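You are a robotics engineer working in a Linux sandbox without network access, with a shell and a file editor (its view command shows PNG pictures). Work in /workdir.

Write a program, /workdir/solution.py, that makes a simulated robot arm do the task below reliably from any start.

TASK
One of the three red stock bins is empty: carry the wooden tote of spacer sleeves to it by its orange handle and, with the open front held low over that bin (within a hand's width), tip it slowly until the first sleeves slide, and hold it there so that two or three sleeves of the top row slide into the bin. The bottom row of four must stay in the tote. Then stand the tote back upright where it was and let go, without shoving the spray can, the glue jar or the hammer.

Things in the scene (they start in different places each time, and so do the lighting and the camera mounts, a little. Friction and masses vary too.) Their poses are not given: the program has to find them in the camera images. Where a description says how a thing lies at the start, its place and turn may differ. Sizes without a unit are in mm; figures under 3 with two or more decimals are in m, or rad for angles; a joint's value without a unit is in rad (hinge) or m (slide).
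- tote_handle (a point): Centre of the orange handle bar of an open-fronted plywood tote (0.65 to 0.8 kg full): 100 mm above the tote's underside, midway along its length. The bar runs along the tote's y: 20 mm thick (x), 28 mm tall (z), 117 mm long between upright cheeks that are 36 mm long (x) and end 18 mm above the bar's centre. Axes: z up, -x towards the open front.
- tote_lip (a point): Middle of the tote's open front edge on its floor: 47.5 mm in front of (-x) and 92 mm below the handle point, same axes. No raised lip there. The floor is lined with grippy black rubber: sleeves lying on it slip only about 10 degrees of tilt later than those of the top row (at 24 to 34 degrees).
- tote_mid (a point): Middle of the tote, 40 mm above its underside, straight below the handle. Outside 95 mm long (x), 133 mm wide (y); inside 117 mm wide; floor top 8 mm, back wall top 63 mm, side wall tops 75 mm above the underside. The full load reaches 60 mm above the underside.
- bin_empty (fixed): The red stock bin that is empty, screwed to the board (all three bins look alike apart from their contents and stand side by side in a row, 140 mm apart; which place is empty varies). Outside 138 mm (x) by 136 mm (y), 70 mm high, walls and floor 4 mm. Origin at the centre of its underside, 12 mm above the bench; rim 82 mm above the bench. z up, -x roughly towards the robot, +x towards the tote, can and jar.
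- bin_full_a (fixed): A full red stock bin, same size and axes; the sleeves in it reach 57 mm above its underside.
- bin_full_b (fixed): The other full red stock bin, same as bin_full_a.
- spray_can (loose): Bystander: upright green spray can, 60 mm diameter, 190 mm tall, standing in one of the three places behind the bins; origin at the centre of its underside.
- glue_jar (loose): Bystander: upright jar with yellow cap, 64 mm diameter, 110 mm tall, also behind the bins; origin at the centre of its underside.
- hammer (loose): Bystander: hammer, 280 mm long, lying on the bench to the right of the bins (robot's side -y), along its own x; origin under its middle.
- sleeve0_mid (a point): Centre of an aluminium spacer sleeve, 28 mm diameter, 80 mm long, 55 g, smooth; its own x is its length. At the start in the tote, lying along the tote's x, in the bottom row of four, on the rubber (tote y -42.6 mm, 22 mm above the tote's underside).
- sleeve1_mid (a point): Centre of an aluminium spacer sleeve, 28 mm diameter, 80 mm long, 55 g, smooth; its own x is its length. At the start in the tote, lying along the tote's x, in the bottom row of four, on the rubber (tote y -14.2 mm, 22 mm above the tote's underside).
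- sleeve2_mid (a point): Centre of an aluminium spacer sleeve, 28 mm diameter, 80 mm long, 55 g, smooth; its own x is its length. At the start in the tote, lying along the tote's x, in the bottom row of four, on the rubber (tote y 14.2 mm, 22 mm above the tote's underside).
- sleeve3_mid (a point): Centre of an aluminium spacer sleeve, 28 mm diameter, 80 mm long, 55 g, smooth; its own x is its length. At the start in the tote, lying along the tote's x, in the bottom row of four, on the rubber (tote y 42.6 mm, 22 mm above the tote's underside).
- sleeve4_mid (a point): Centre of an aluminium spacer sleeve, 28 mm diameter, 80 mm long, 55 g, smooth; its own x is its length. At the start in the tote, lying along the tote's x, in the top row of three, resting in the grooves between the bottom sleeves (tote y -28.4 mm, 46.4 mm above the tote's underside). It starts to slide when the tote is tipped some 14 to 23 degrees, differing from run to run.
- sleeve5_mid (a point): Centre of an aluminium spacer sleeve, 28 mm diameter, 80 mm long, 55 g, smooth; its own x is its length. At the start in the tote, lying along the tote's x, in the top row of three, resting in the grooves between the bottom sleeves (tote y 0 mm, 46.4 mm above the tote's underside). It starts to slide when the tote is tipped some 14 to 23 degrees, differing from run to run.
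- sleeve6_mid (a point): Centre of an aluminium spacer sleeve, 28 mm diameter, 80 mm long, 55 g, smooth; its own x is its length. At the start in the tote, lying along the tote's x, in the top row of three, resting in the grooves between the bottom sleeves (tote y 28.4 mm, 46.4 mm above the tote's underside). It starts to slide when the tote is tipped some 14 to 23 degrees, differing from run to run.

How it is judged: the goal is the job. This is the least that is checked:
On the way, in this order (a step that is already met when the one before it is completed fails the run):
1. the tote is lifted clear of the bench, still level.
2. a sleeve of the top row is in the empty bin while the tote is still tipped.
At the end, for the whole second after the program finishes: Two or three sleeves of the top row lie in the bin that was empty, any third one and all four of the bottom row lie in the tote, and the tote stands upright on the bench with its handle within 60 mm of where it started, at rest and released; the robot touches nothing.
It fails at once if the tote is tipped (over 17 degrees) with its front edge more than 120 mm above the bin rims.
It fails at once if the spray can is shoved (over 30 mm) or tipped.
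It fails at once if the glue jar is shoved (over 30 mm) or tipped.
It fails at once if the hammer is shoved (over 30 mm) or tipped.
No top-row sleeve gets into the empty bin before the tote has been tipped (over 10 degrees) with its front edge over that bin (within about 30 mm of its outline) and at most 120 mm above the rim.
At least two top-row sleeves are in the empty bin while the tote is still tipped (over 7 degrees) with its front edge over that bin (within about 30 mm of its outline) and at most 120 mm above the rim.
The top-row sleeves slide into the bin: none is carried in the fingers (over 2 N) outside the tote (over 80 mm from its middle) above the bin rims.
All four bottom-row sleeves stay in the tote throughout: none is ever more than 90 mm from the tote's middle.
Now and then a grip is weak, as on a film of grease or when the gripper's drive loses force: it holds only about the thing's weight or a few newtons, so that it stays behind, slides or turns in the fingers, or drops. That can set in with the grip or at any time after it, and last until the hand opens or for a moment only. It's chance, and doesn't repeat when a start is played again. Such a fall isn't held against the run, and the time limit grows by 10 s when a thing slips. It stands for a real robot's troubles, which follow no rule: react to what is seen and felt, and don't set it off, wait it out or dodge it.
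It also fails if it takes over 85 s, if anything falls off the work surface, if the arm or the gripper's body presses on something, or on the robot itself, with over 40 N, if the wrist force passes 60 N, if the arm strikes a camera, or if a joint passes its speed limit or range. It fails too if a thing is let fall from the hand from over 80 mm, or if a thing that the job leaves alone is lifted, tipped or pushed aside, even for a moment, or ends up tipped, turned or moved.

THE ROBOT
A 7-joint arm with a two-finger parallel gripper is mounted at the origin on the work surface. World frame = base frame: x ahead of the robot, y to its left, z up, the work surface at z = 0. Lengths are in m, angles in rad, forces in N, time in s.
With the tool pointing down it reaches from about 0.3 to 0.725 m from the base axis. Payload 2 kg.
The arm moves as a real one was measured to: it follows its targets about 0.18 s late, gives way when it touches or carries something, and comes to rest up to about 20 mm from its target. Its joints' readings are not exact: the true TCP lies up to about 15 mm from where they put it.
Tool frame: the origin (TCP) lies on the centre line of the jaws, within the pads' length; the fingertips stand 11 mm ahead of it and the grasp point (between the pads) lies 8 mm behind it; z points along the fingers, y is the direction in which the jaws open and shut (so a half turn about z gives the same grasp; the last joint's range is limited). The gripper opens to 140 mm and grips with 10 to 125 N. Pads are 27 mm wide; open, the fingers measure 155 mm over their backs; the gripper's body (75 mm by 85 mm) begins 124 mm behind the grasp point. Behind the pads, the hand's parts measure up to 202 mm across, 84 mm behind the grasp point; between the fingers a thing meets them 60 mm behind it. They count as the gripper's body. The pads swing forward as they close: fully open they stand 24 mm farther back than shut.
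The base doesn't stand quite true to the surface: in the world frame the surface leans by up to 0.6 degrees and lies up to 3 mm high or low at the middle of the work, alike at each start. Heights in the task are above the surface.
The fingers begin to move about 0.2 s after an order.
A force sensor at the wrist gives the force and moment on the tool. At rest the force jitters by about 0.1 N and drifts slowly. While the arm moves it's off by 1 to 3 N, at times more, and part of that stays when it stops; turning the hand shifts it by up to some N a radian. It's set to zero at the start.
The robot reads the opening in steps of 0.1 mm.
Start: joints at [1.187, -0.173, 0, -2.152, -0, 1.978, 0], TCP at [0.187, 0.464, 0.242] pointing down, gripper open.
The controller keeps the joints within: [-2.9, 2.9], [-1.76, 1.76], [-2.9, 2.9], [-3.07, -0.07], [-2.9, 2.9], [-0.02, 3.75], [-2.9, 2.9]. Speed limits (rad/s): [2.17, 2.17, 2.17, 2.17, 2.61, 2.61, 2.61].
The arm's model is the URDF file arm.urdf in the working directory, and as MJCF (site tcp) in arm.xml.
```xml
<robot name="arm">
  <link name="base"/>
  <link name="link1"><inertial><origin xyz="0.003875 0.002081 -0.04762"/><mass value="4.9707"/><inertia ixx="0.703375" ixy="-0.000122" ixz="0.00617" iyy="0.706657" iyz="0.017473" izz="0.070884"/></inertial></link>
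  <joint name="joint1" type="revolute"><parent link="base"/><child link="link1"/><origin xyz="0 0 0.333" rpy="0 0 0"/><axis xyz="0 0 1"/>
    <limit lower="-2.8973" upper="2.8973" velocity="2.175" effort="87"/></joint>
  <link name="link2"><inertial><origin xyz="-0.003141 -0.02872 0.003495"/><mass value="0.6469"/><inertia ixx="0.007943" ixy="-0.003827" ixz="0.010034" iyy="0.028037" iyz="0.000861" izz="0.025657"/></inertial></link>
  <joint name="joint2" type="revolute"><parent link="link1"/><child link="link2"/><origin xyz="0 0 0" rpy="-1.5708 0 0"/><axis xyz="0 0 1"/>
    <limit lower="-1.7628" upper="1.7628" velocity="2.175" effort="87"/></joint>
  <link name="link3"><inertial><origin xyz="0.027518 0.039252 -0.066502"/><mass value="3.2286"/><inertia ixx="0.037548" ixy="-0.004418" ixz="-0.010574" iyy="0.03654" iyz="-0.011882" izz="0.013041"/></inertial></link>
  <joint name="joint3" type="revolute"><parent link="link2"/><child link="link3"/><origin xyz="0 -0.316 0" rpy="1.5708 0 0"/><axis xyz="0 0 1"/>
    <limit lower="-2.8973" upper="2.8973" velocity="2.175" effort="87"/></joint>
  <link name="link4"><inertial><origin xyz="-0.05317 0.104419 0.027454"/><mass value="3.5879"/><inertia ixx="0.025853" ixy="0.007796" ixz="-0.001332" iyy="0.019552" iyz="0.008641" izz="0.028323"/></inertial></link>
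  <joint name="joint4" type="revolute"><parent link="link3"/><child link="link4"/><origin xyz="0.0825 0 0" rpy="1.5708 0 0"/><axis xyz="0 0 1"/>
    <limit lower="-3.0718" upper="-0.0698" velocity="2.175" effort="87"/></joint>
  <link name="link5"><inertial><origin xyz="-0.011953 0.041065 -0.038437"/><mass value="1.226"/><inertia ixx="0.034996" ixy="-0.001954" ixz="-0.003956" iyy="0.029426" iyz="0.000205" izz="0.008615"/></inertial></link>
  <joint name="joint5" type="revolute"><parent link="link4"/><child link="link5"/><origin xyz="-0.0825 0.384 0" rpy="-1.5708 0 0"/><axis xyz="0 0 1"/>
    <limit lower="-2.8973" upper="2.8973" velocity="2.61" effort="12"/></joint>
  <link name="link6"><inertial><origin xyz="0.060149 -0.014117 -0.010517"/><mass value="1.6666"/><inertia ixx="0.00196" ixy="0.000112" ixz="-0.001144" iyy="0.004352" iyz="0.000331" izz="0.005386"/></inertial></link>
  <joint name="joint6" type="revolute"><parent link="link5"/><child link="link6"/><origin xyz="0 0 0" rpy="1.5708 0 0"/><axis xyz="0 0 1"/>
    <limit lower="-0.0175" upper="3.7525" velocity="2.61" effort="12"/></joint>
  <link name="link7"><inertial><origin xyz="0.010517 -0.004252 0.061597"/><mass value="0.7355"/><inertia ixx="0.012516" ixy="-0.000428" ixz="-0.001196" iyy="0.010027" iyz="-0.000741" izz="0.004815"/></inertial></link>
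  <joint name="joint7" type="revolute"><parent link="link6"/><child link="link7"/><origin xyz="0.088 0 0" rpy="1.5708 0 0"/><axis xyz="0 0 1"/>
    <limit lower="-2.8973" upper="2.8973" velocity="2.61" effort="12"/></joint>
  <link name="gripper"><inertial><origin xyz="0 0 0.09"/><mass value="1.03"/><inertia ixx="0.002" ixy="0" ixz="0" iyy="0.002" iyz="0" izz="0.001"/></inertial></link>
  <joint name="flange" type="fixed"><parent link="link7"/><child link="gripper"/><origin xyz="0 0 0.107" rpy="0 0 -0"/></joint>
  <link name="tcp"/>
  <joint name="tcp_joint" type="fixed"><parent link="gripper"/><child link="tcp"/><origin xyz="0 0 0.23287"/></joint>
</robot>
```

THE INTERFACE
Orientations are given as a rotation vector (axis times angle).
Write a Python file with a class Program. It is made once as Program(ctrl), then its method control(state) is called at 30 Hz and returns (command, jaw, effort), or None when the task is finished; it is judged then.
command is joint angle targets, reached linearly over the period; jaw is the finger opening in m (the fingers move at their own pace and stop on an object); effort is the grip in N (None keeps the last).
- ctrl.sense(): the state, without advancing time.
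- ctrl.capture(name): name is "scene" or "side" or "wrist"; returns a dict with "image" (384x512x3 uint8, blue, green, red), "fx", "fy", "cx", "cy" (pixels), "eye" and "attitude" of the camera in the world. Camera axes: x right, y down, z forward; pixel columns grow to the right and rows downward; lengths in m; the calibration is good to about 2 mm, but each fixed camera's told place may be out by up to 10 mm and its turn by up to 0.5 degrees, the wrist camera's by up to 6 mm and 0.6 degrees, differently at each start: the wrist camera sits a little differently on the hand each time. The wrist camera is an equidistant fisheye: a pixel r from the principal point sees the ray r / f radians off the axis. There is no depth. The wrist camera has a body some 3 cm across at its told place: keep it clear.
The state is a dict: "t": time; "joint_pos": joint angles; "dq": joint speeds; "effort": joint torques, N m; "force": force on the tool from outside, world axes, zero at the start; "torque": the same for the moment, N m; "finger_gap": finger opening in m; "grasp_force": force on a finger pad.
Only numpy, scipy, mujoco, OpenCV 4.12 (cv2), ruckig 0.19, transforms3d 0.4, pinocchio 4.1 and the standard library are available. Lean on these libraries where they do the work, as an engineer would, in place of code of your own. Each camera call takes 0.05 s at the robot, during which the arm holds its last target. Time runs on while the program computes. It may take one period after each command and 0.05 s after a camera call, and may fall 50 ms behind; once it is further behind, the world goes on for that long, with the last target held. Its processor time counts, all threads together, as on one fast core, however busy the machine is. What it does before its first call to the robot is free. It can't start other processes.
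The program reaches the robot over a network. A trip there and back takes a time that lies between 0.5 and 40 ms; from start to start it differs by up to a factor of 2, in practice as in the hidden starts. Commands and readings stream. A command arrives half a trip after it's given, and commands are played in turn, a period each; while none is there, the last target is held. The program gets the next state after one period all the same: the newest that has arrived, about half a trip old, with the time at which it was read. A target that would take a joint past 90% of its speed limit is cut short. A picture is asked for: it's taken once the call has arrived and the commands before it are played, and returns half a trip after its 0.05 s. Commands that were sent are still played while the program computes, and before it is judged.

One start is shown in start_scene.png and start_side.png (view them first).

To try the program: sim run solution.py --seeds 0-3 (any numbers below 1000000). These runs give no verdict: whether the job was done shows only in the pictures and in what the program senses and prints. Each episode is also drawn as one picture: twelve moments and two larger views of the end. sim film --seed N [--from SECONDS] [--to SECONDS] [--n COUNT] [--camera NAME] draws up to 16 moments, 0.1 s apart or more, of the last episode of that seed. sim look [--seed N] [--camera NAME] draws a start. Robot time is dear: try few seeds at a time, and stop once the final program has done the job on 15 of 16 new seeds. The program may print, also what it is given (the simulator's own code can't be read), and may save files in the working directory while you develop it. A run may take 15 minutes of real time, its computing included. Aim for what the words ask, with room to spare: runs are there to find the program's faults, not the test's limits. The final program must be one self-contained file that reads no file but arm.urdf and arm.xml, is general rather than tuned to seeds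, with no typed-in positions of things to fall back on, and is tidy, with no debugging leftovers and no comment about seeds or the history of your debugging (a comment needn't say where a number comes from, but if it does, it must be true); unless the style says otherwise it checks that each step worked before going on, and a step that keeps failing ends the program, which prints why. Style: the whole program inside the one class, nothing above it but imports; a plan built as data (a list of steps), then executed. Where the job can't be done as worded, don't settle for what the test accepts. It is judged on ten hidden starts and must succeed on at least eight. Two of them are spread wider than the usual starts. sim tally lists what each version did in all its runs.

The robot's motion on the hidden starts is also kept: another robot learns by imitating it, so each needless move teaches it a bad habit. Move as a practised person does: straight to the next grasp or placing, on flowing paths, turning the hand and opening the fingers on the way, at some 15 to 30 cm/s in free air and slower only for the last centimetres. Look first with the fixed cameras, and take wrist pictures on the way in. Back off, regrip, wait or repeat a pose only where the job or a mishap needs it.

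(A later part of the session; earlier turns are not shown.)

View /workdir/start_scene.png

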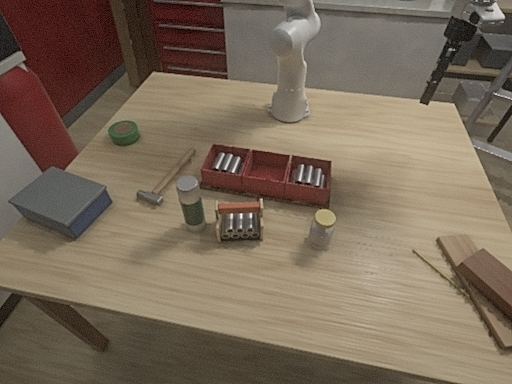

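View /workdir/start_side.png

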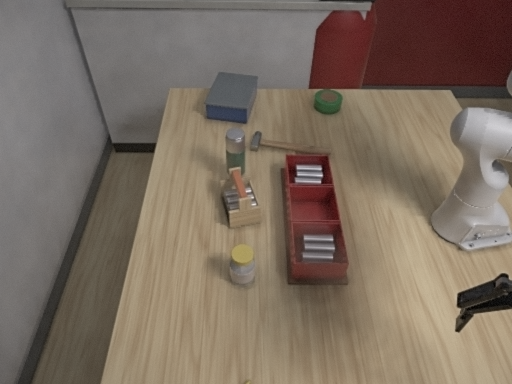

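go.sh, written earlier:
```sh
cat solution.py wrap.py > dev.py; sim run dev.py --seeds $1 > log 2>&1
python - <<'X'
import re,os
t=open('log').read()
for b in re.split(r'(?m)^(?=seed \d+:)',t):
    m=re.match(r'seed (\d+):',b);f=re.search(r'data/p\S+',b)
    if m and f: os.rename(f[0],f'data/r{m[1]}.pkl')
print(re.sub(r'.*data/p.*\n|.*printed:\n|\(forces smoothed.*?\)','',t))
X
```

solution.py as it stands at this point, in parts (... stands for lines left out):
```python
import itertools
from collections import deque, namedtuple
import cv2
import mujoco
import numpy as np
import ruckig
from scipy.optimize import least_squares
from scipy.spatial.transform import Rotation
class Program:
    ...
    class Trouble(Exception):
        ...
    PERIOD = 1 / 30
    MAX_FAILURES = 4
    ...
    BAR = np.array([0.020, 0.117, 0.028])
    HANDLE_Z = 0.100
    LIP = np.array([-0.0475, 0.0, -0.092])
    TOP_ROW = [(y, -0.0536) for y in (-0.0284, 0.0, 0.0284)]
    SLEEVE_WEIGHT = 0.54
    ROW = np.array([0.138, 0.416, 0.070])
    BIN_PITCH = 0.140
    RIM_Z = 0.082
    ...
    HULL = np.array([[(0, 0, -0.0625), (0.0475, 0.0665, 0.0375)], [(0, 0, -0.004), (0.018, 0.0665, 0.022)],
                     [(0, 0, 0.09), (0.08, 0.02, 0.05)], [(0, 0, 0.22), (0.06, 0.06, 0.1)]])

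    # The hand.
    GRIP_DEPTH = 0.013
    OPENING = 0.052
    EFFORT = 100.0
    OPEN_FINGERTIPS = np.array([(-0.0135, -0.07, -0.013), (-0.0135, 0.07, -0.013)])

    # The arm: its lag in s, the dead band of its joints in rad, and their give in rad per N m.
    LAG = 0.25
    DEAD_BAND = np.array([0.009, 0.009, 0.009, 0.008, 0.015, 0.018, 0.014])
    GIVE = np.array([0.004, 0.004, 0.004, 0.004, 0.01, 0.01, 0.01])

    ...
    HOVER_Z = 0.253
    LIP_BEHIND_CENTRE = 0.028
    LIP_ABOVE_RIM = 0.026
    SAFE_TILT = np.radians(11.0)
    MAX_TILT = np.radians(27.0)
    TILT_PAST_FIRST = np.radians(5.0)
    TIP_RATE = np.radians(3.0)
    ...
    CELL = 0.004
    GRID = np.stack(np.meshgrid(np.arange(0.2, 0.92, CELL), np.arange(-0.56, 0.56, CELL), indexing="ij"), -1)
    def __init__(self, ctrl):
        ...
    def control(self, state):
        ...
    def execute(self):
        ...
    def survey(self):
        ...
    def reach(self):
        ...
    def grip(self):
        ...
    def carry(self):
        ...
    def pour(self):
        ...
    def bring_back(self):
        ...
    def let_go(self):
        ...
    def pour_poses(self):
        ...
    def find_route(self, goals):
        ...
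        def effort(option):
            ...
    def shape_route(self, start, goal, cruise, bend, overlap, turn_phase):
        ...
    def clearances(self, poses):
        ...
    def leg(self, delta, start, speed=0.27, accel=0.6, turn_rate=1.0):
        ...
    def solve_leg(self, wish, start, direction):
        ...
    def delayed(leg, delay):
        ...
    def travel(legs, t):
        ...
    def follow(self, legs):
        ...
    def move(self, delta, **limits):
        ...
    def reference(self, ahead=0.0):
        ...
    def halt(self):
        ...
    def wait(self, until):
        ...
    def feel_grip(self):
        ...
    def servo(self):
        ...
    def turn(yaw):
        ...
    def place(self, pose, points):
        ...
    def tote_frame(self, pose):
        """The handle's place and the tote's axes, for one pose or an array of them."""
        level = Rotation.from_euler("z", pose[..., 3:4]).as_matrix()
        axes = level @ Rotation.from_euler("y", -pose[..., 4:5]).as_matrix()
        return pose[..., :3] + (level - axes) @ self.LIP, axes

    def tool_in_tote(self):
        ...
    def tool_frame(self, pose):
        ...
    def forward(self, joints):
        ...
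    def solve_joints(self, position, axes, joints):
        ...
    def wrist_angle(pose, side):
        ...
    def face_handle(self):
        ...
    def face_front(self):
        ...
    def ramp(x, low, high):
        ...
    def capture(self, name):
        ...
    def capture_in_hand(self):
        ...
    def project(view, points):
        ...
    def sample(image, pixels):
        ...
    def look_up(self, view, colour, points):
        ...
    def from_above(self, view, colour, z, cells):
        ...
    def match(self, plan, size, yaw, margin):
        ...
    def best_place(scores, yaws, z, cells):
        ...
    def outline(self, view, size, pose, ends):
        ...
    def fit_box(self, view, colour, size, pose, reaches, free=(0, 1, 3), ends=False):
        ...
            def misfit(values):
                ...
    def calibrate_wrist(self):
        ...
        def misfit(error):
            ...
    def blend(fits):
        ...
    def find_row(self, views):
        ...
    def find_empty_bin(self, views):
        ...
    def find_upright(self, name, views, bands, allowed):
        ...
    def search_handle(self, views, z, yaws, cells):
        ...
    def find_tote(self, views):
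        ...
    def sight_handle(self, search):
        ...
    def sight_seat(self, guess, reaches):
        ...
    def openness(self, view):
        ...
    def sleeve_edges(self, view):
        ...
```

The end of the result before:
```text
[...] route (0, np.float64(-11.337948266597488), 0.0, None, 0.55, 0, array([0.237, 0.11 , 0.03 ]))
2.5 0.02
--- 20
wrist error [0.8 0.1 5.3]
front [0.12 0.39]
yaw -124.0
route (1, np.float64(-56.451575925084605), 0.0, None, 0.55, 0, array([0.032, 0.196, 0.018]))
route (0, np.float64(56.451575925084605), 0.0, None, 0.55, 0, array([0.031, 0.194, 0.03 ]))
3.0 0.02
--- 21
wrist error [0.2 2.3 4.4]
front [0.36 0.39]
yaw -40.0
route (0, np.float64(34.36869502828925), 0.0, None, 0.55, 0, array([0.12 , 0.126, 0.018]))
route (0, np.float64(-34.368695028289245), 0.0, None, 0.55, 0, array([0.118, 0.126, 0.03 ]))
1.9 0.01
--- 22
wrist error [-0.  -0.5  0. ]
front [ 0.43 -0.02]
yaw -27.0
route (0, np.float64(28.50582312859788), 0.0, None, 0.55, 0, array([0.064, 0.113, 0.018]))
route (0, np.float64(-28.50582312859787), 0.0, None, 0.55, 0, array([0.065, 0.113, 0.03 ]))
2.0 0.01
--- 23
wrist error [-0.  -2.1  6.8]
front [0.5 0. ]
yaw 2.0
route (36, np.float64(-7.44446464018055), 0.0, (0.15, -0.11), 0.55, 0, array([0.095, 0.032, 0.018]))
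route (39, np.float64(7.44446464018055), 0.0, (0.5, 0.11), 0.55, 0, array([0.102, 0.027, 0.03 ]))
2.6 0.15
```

```bash
cd /workdir; sed -i 's/(-0.0135, -0.07, -0.013), (-0.0135, 0.07, -0.013)/(-0.0135, -0.0712, -0.013), (-0.0135, 0.0712, -0.013)/' solution.py; time bash go.sh 9,3,16,19
cat > mont.py <<'E'
import pickle,cv2,numpy as np,sys
rows=[]
for s in sys.argv[1:]:
    L,P=pickle.load(open(f'data/r{s}.pkl','rb'))
    W=[p for p in P if p[0].endswith('wrist')];pour=[p for p in W if p[0].startswith('pour')]
    S=[p for p in W if p[0].startswith(('reach','grip'))][:3]+([pour[0],pour[-1]] if pour else [])+[W[-1]];S=(S+[P[-2]]*6)[:6]
    r=[]
    for p in S:
        im=p[3]['image'][40:340,110:440].copy();cv2.putText(im,f'{s} {p[0][:-5]} {p[1]:.1f} {np.degrees(p[2][4]):.1f}',(5,20),0,.6,(255,255,255));r.append(im)
    rows.append(np.hstack(r))
cv2.imwrite('z.png',np.vstack(rows))
E
python mont.py 9 3 16 19; python pl.py data/r3.pkl
```

View /workdir/z.png

View /workdir/plot.png

```text
seed 9: stopped at 0.37 s: the program stopped with an error, or used up its computing time (0.37 s, 0.12 s of it while the program computed)
  peaks : {'wrist_N': 0.04, 'joint_speed': 0.0}
    Traceback (most recent call last):
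      File "/workdir/dev.py", line 721, in control
        r=_P.control(s,st)
      File "/workdir/dev.py", line 104, in control
        return self.servo(), self.jaw, self.EFFORT
               ~~~~~~~~~~^^
      File "/workdir/dev.py", line 376, in servo
        self.joints, jacobian = self.solve_joints(position, axes, previous)
                                ~~~~~~~~~~~~~~~~~^^^^^^^^^^^^^^^^^^^^^^^^^^
      File "/workdir/dev.py", line 427, in solve_joints
        joints = joints + bias + jacobian.T @ np.linalg.solve(gram, error - jacobian @ bias)
                                                                    ~~~~~~^~~~~~~~~~~~~~~~~
    ValueError: operands could not be broadcast together with shapes (2,3) (6,) 
    wrist error [-1.7  0.6  0.5]
seed 3: stopped at 0.40 s: the program stopped with an error, or used up its computing time (0.4 s, 0.16 s of it while the program computed)
  peaks : {'wrist_N': 0.04, 'joint_speed': 0.0}
    Traceback (most recent call last):
      File "/workdir/dev.py", line 721, in control
        r=_P.control(s,st)
      File "/workdir/dev.py", line 104, in control
        return self.servo(), self.jaw, self.EFFORT
               ~~~~~~~~~~^^
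      File "/workdir/dev.py", line 376, in servo
        self.joints, jacobian = self.solve_joints(position, axes, previous)
                                ~~~~~~~~~~~~~~~~~^^^^^^^^^^^^^^^^^^^^^^^^^^
      File "/workdir/dev.py", line 427, in solve_joints
        joints = joints + bias + jacobian.T @ np.linalg.solve(gram, error - jacobian @ bias)
                                                                    ~~~~~~^~~~~~~~~~~~~~~~~
    ValueError: operands could not be broadcast together with shapes (2,3) (6,) 
    wrist error [1.  0.2 1.9]
seed 16: stopped at 0.35 s: the program stopped with an error, or used up its computing time (0.35 s, 0.11 s of it while the program computed)
  peaks : {'wrist_N': 0.04, 'joint_speed': 0.0}
    Traceback (most recent call last):
      File "/workdir/dev.py", line 721, in control
        r=_P.control(s,st)
      File "/workdir/dev.py", line 104, in control
        return self.servo(), self.jaw, self.EFFORT
               ~~~~~~~~~~^^
      File "/workdir/dev.py", line 376, in servo
        self.joints, jacobian = self.solve_joints(position, axes, previous)
                                ~~~~~~~~~~~~~~~~~^^^^^^^^^^^^^^^^^^^^^^^^^^
      File "/workdir/dev.py", line 427, in solve_joints
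        joints = joints + bias + jacobian.T @ np.linalg.solve(gram, error - jacobian @ bias)
                                                                    ~~~~~~^~~~~~~~~~~~~~~~~
    ValueError: operands could not be broadcast together with shapes (2,3) (6,) 
    wrist error [ 1.5 -3.5  1.3]
seed 19: stopped at 0.41 s: the program stopped with an error, or used up its computing time (0.41 s, 0.16 s of it while the program computed)
  peaks : {'wrist_N': 0.04, 'joint_speed': 0.0}
    Traceback (most recent call last):
      File "/workdir/dev.py", line 721, in control
        r=_P.control(s,st)
      File "/workdir/dev.py", line 104, in control
        return self.servo(), self.jaw, self.EFFORT
               ~~~~~~~~~~^^
      File "/workdir/dev.py", line 376, in servo
        self.joints, jacobian = self.solve_joints(position, axes, previous)
                                ~~~~~~~~~~~~~~~~~^^^^^^^^^^^^^^^^^^^^^^^^^^
      File "/workdir/dev.py", line 427, in solve_joints
        joints = joints + bias + jacobian.T @ np.linalg.solve(gram, error - jacobian @ bias)
                                                                    ~~~~~~^~~~~~~~~~~~~~~~~
    ValueError: operands could not be broadcast together with shapes (2,3) (6,) 
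    wrist error [ 3.9 -0.4 -0.7]
4 run


real	0m9.368s
user	0m0.096s
sys	0m0.056s
Traceback (most recent call last):
  File "/workdir/mont.py", line 4, in <module>
    L,P=pickle.load(open(f'data/r{s}.pkl','rb'))
                    ~~~~^^^^^^^^^^^^^^^^^^^^^^^
FileNotFoundError: [Errno 2] No such file or directory: 'data/r9.pkl'
Traceback (most recent call last):
  File "/workdir/pl.py", line 4, in <module>
    L,P=pickle.load(open(f,'rb'))[:2]
                    ~~~~^^^^^^^^
FileNotFoundError: [Errno 2] No such file or directory: 'data/r3.pkl'
```

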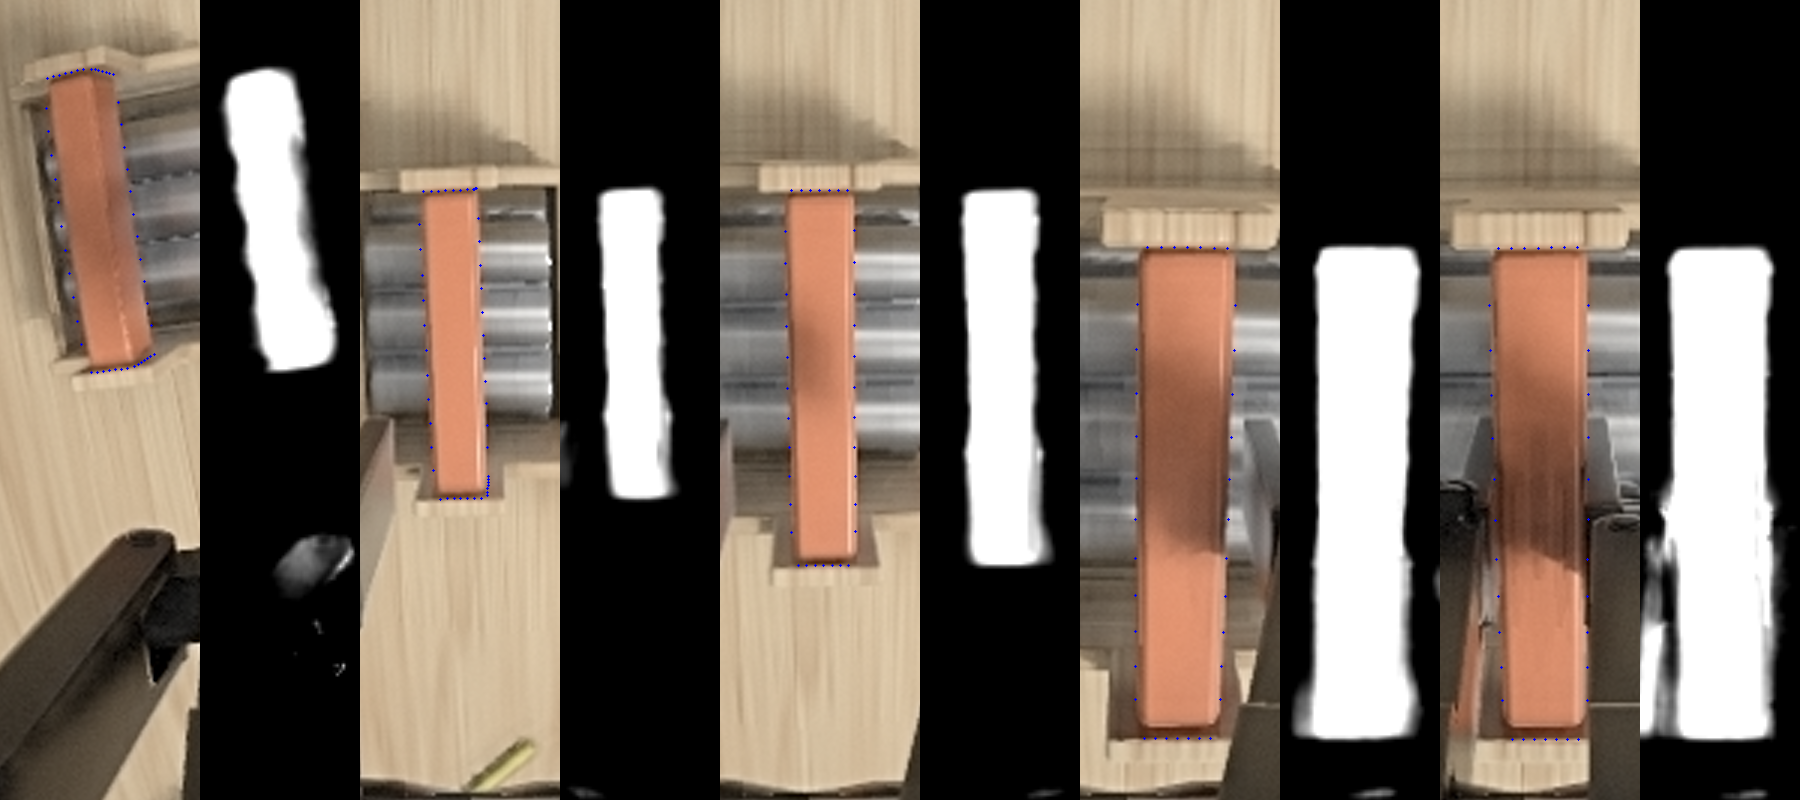

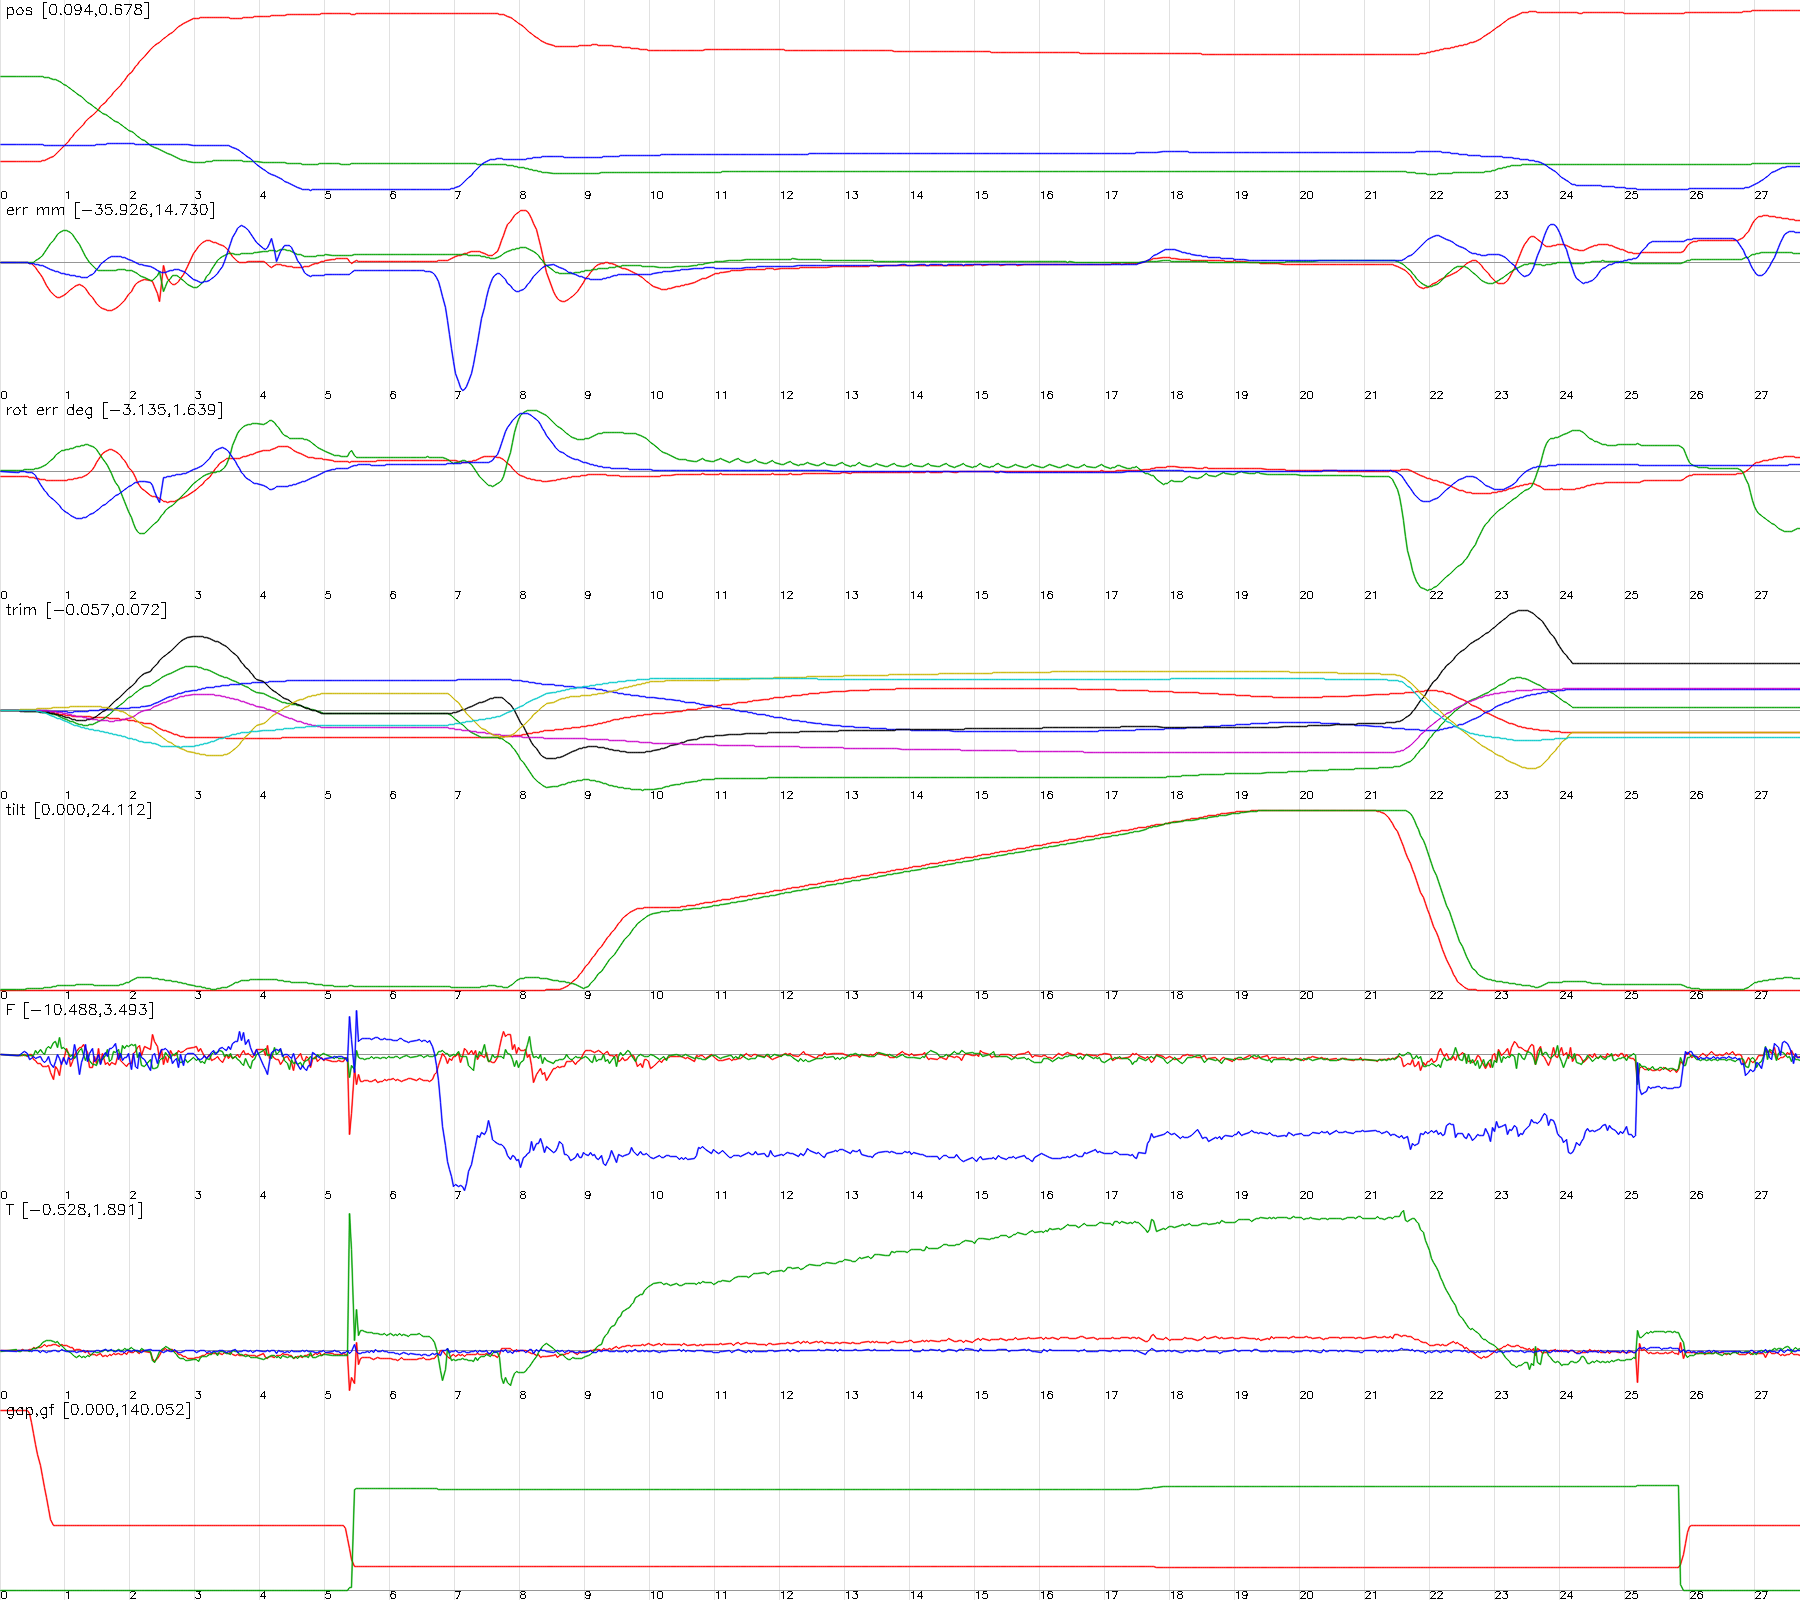

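```bash
cd /workdir; python - <<'E'
s=open('solution.py').read()
s=s.replace('Rotation.from_euler("z", pose[..., 3:4])','Rotation.from_rotvec(pose[..., 3:4] * (0, 0, 1))').replace('Rotation.from_euler("y", -pose[..., 4:5])','Rotation.from_rotvec(pose[..., 4:5] * (0, -1, 0))')
open('solution.py','w').write(s)
E
bash go.sh 3; [ -f data/r3.pkl ] && bash go.sh 9,16,19 && python mont.py 9 3 16 19 && python pl.py data/r3.pkl
```

```text
seed 3: ran (6.4 s, 0.11 s of it while the program computed)
  peaks : {'wrist_N': 1.48, 'joint_speed': 0.27}
    wrist error [1.  0.2 1.9]
    handle [ 0.6285  0.0179  0.1212 -2.1707] [  13.   18.   21. -289.] 0.31
    reach failed at 2.7 s: the wrist camera does not make out the handle
seed 3 drawn, picture: /workdir/pics/film_32_3.png
1 run

Traceback (most recent call last):
  File "<stdin>", line 5, in <module>
FileNotFoundError: [Errno 2] No such file or directory: "data/p%d.pkl'%time.time_ns();" -> 'data/r16.pkl'
```

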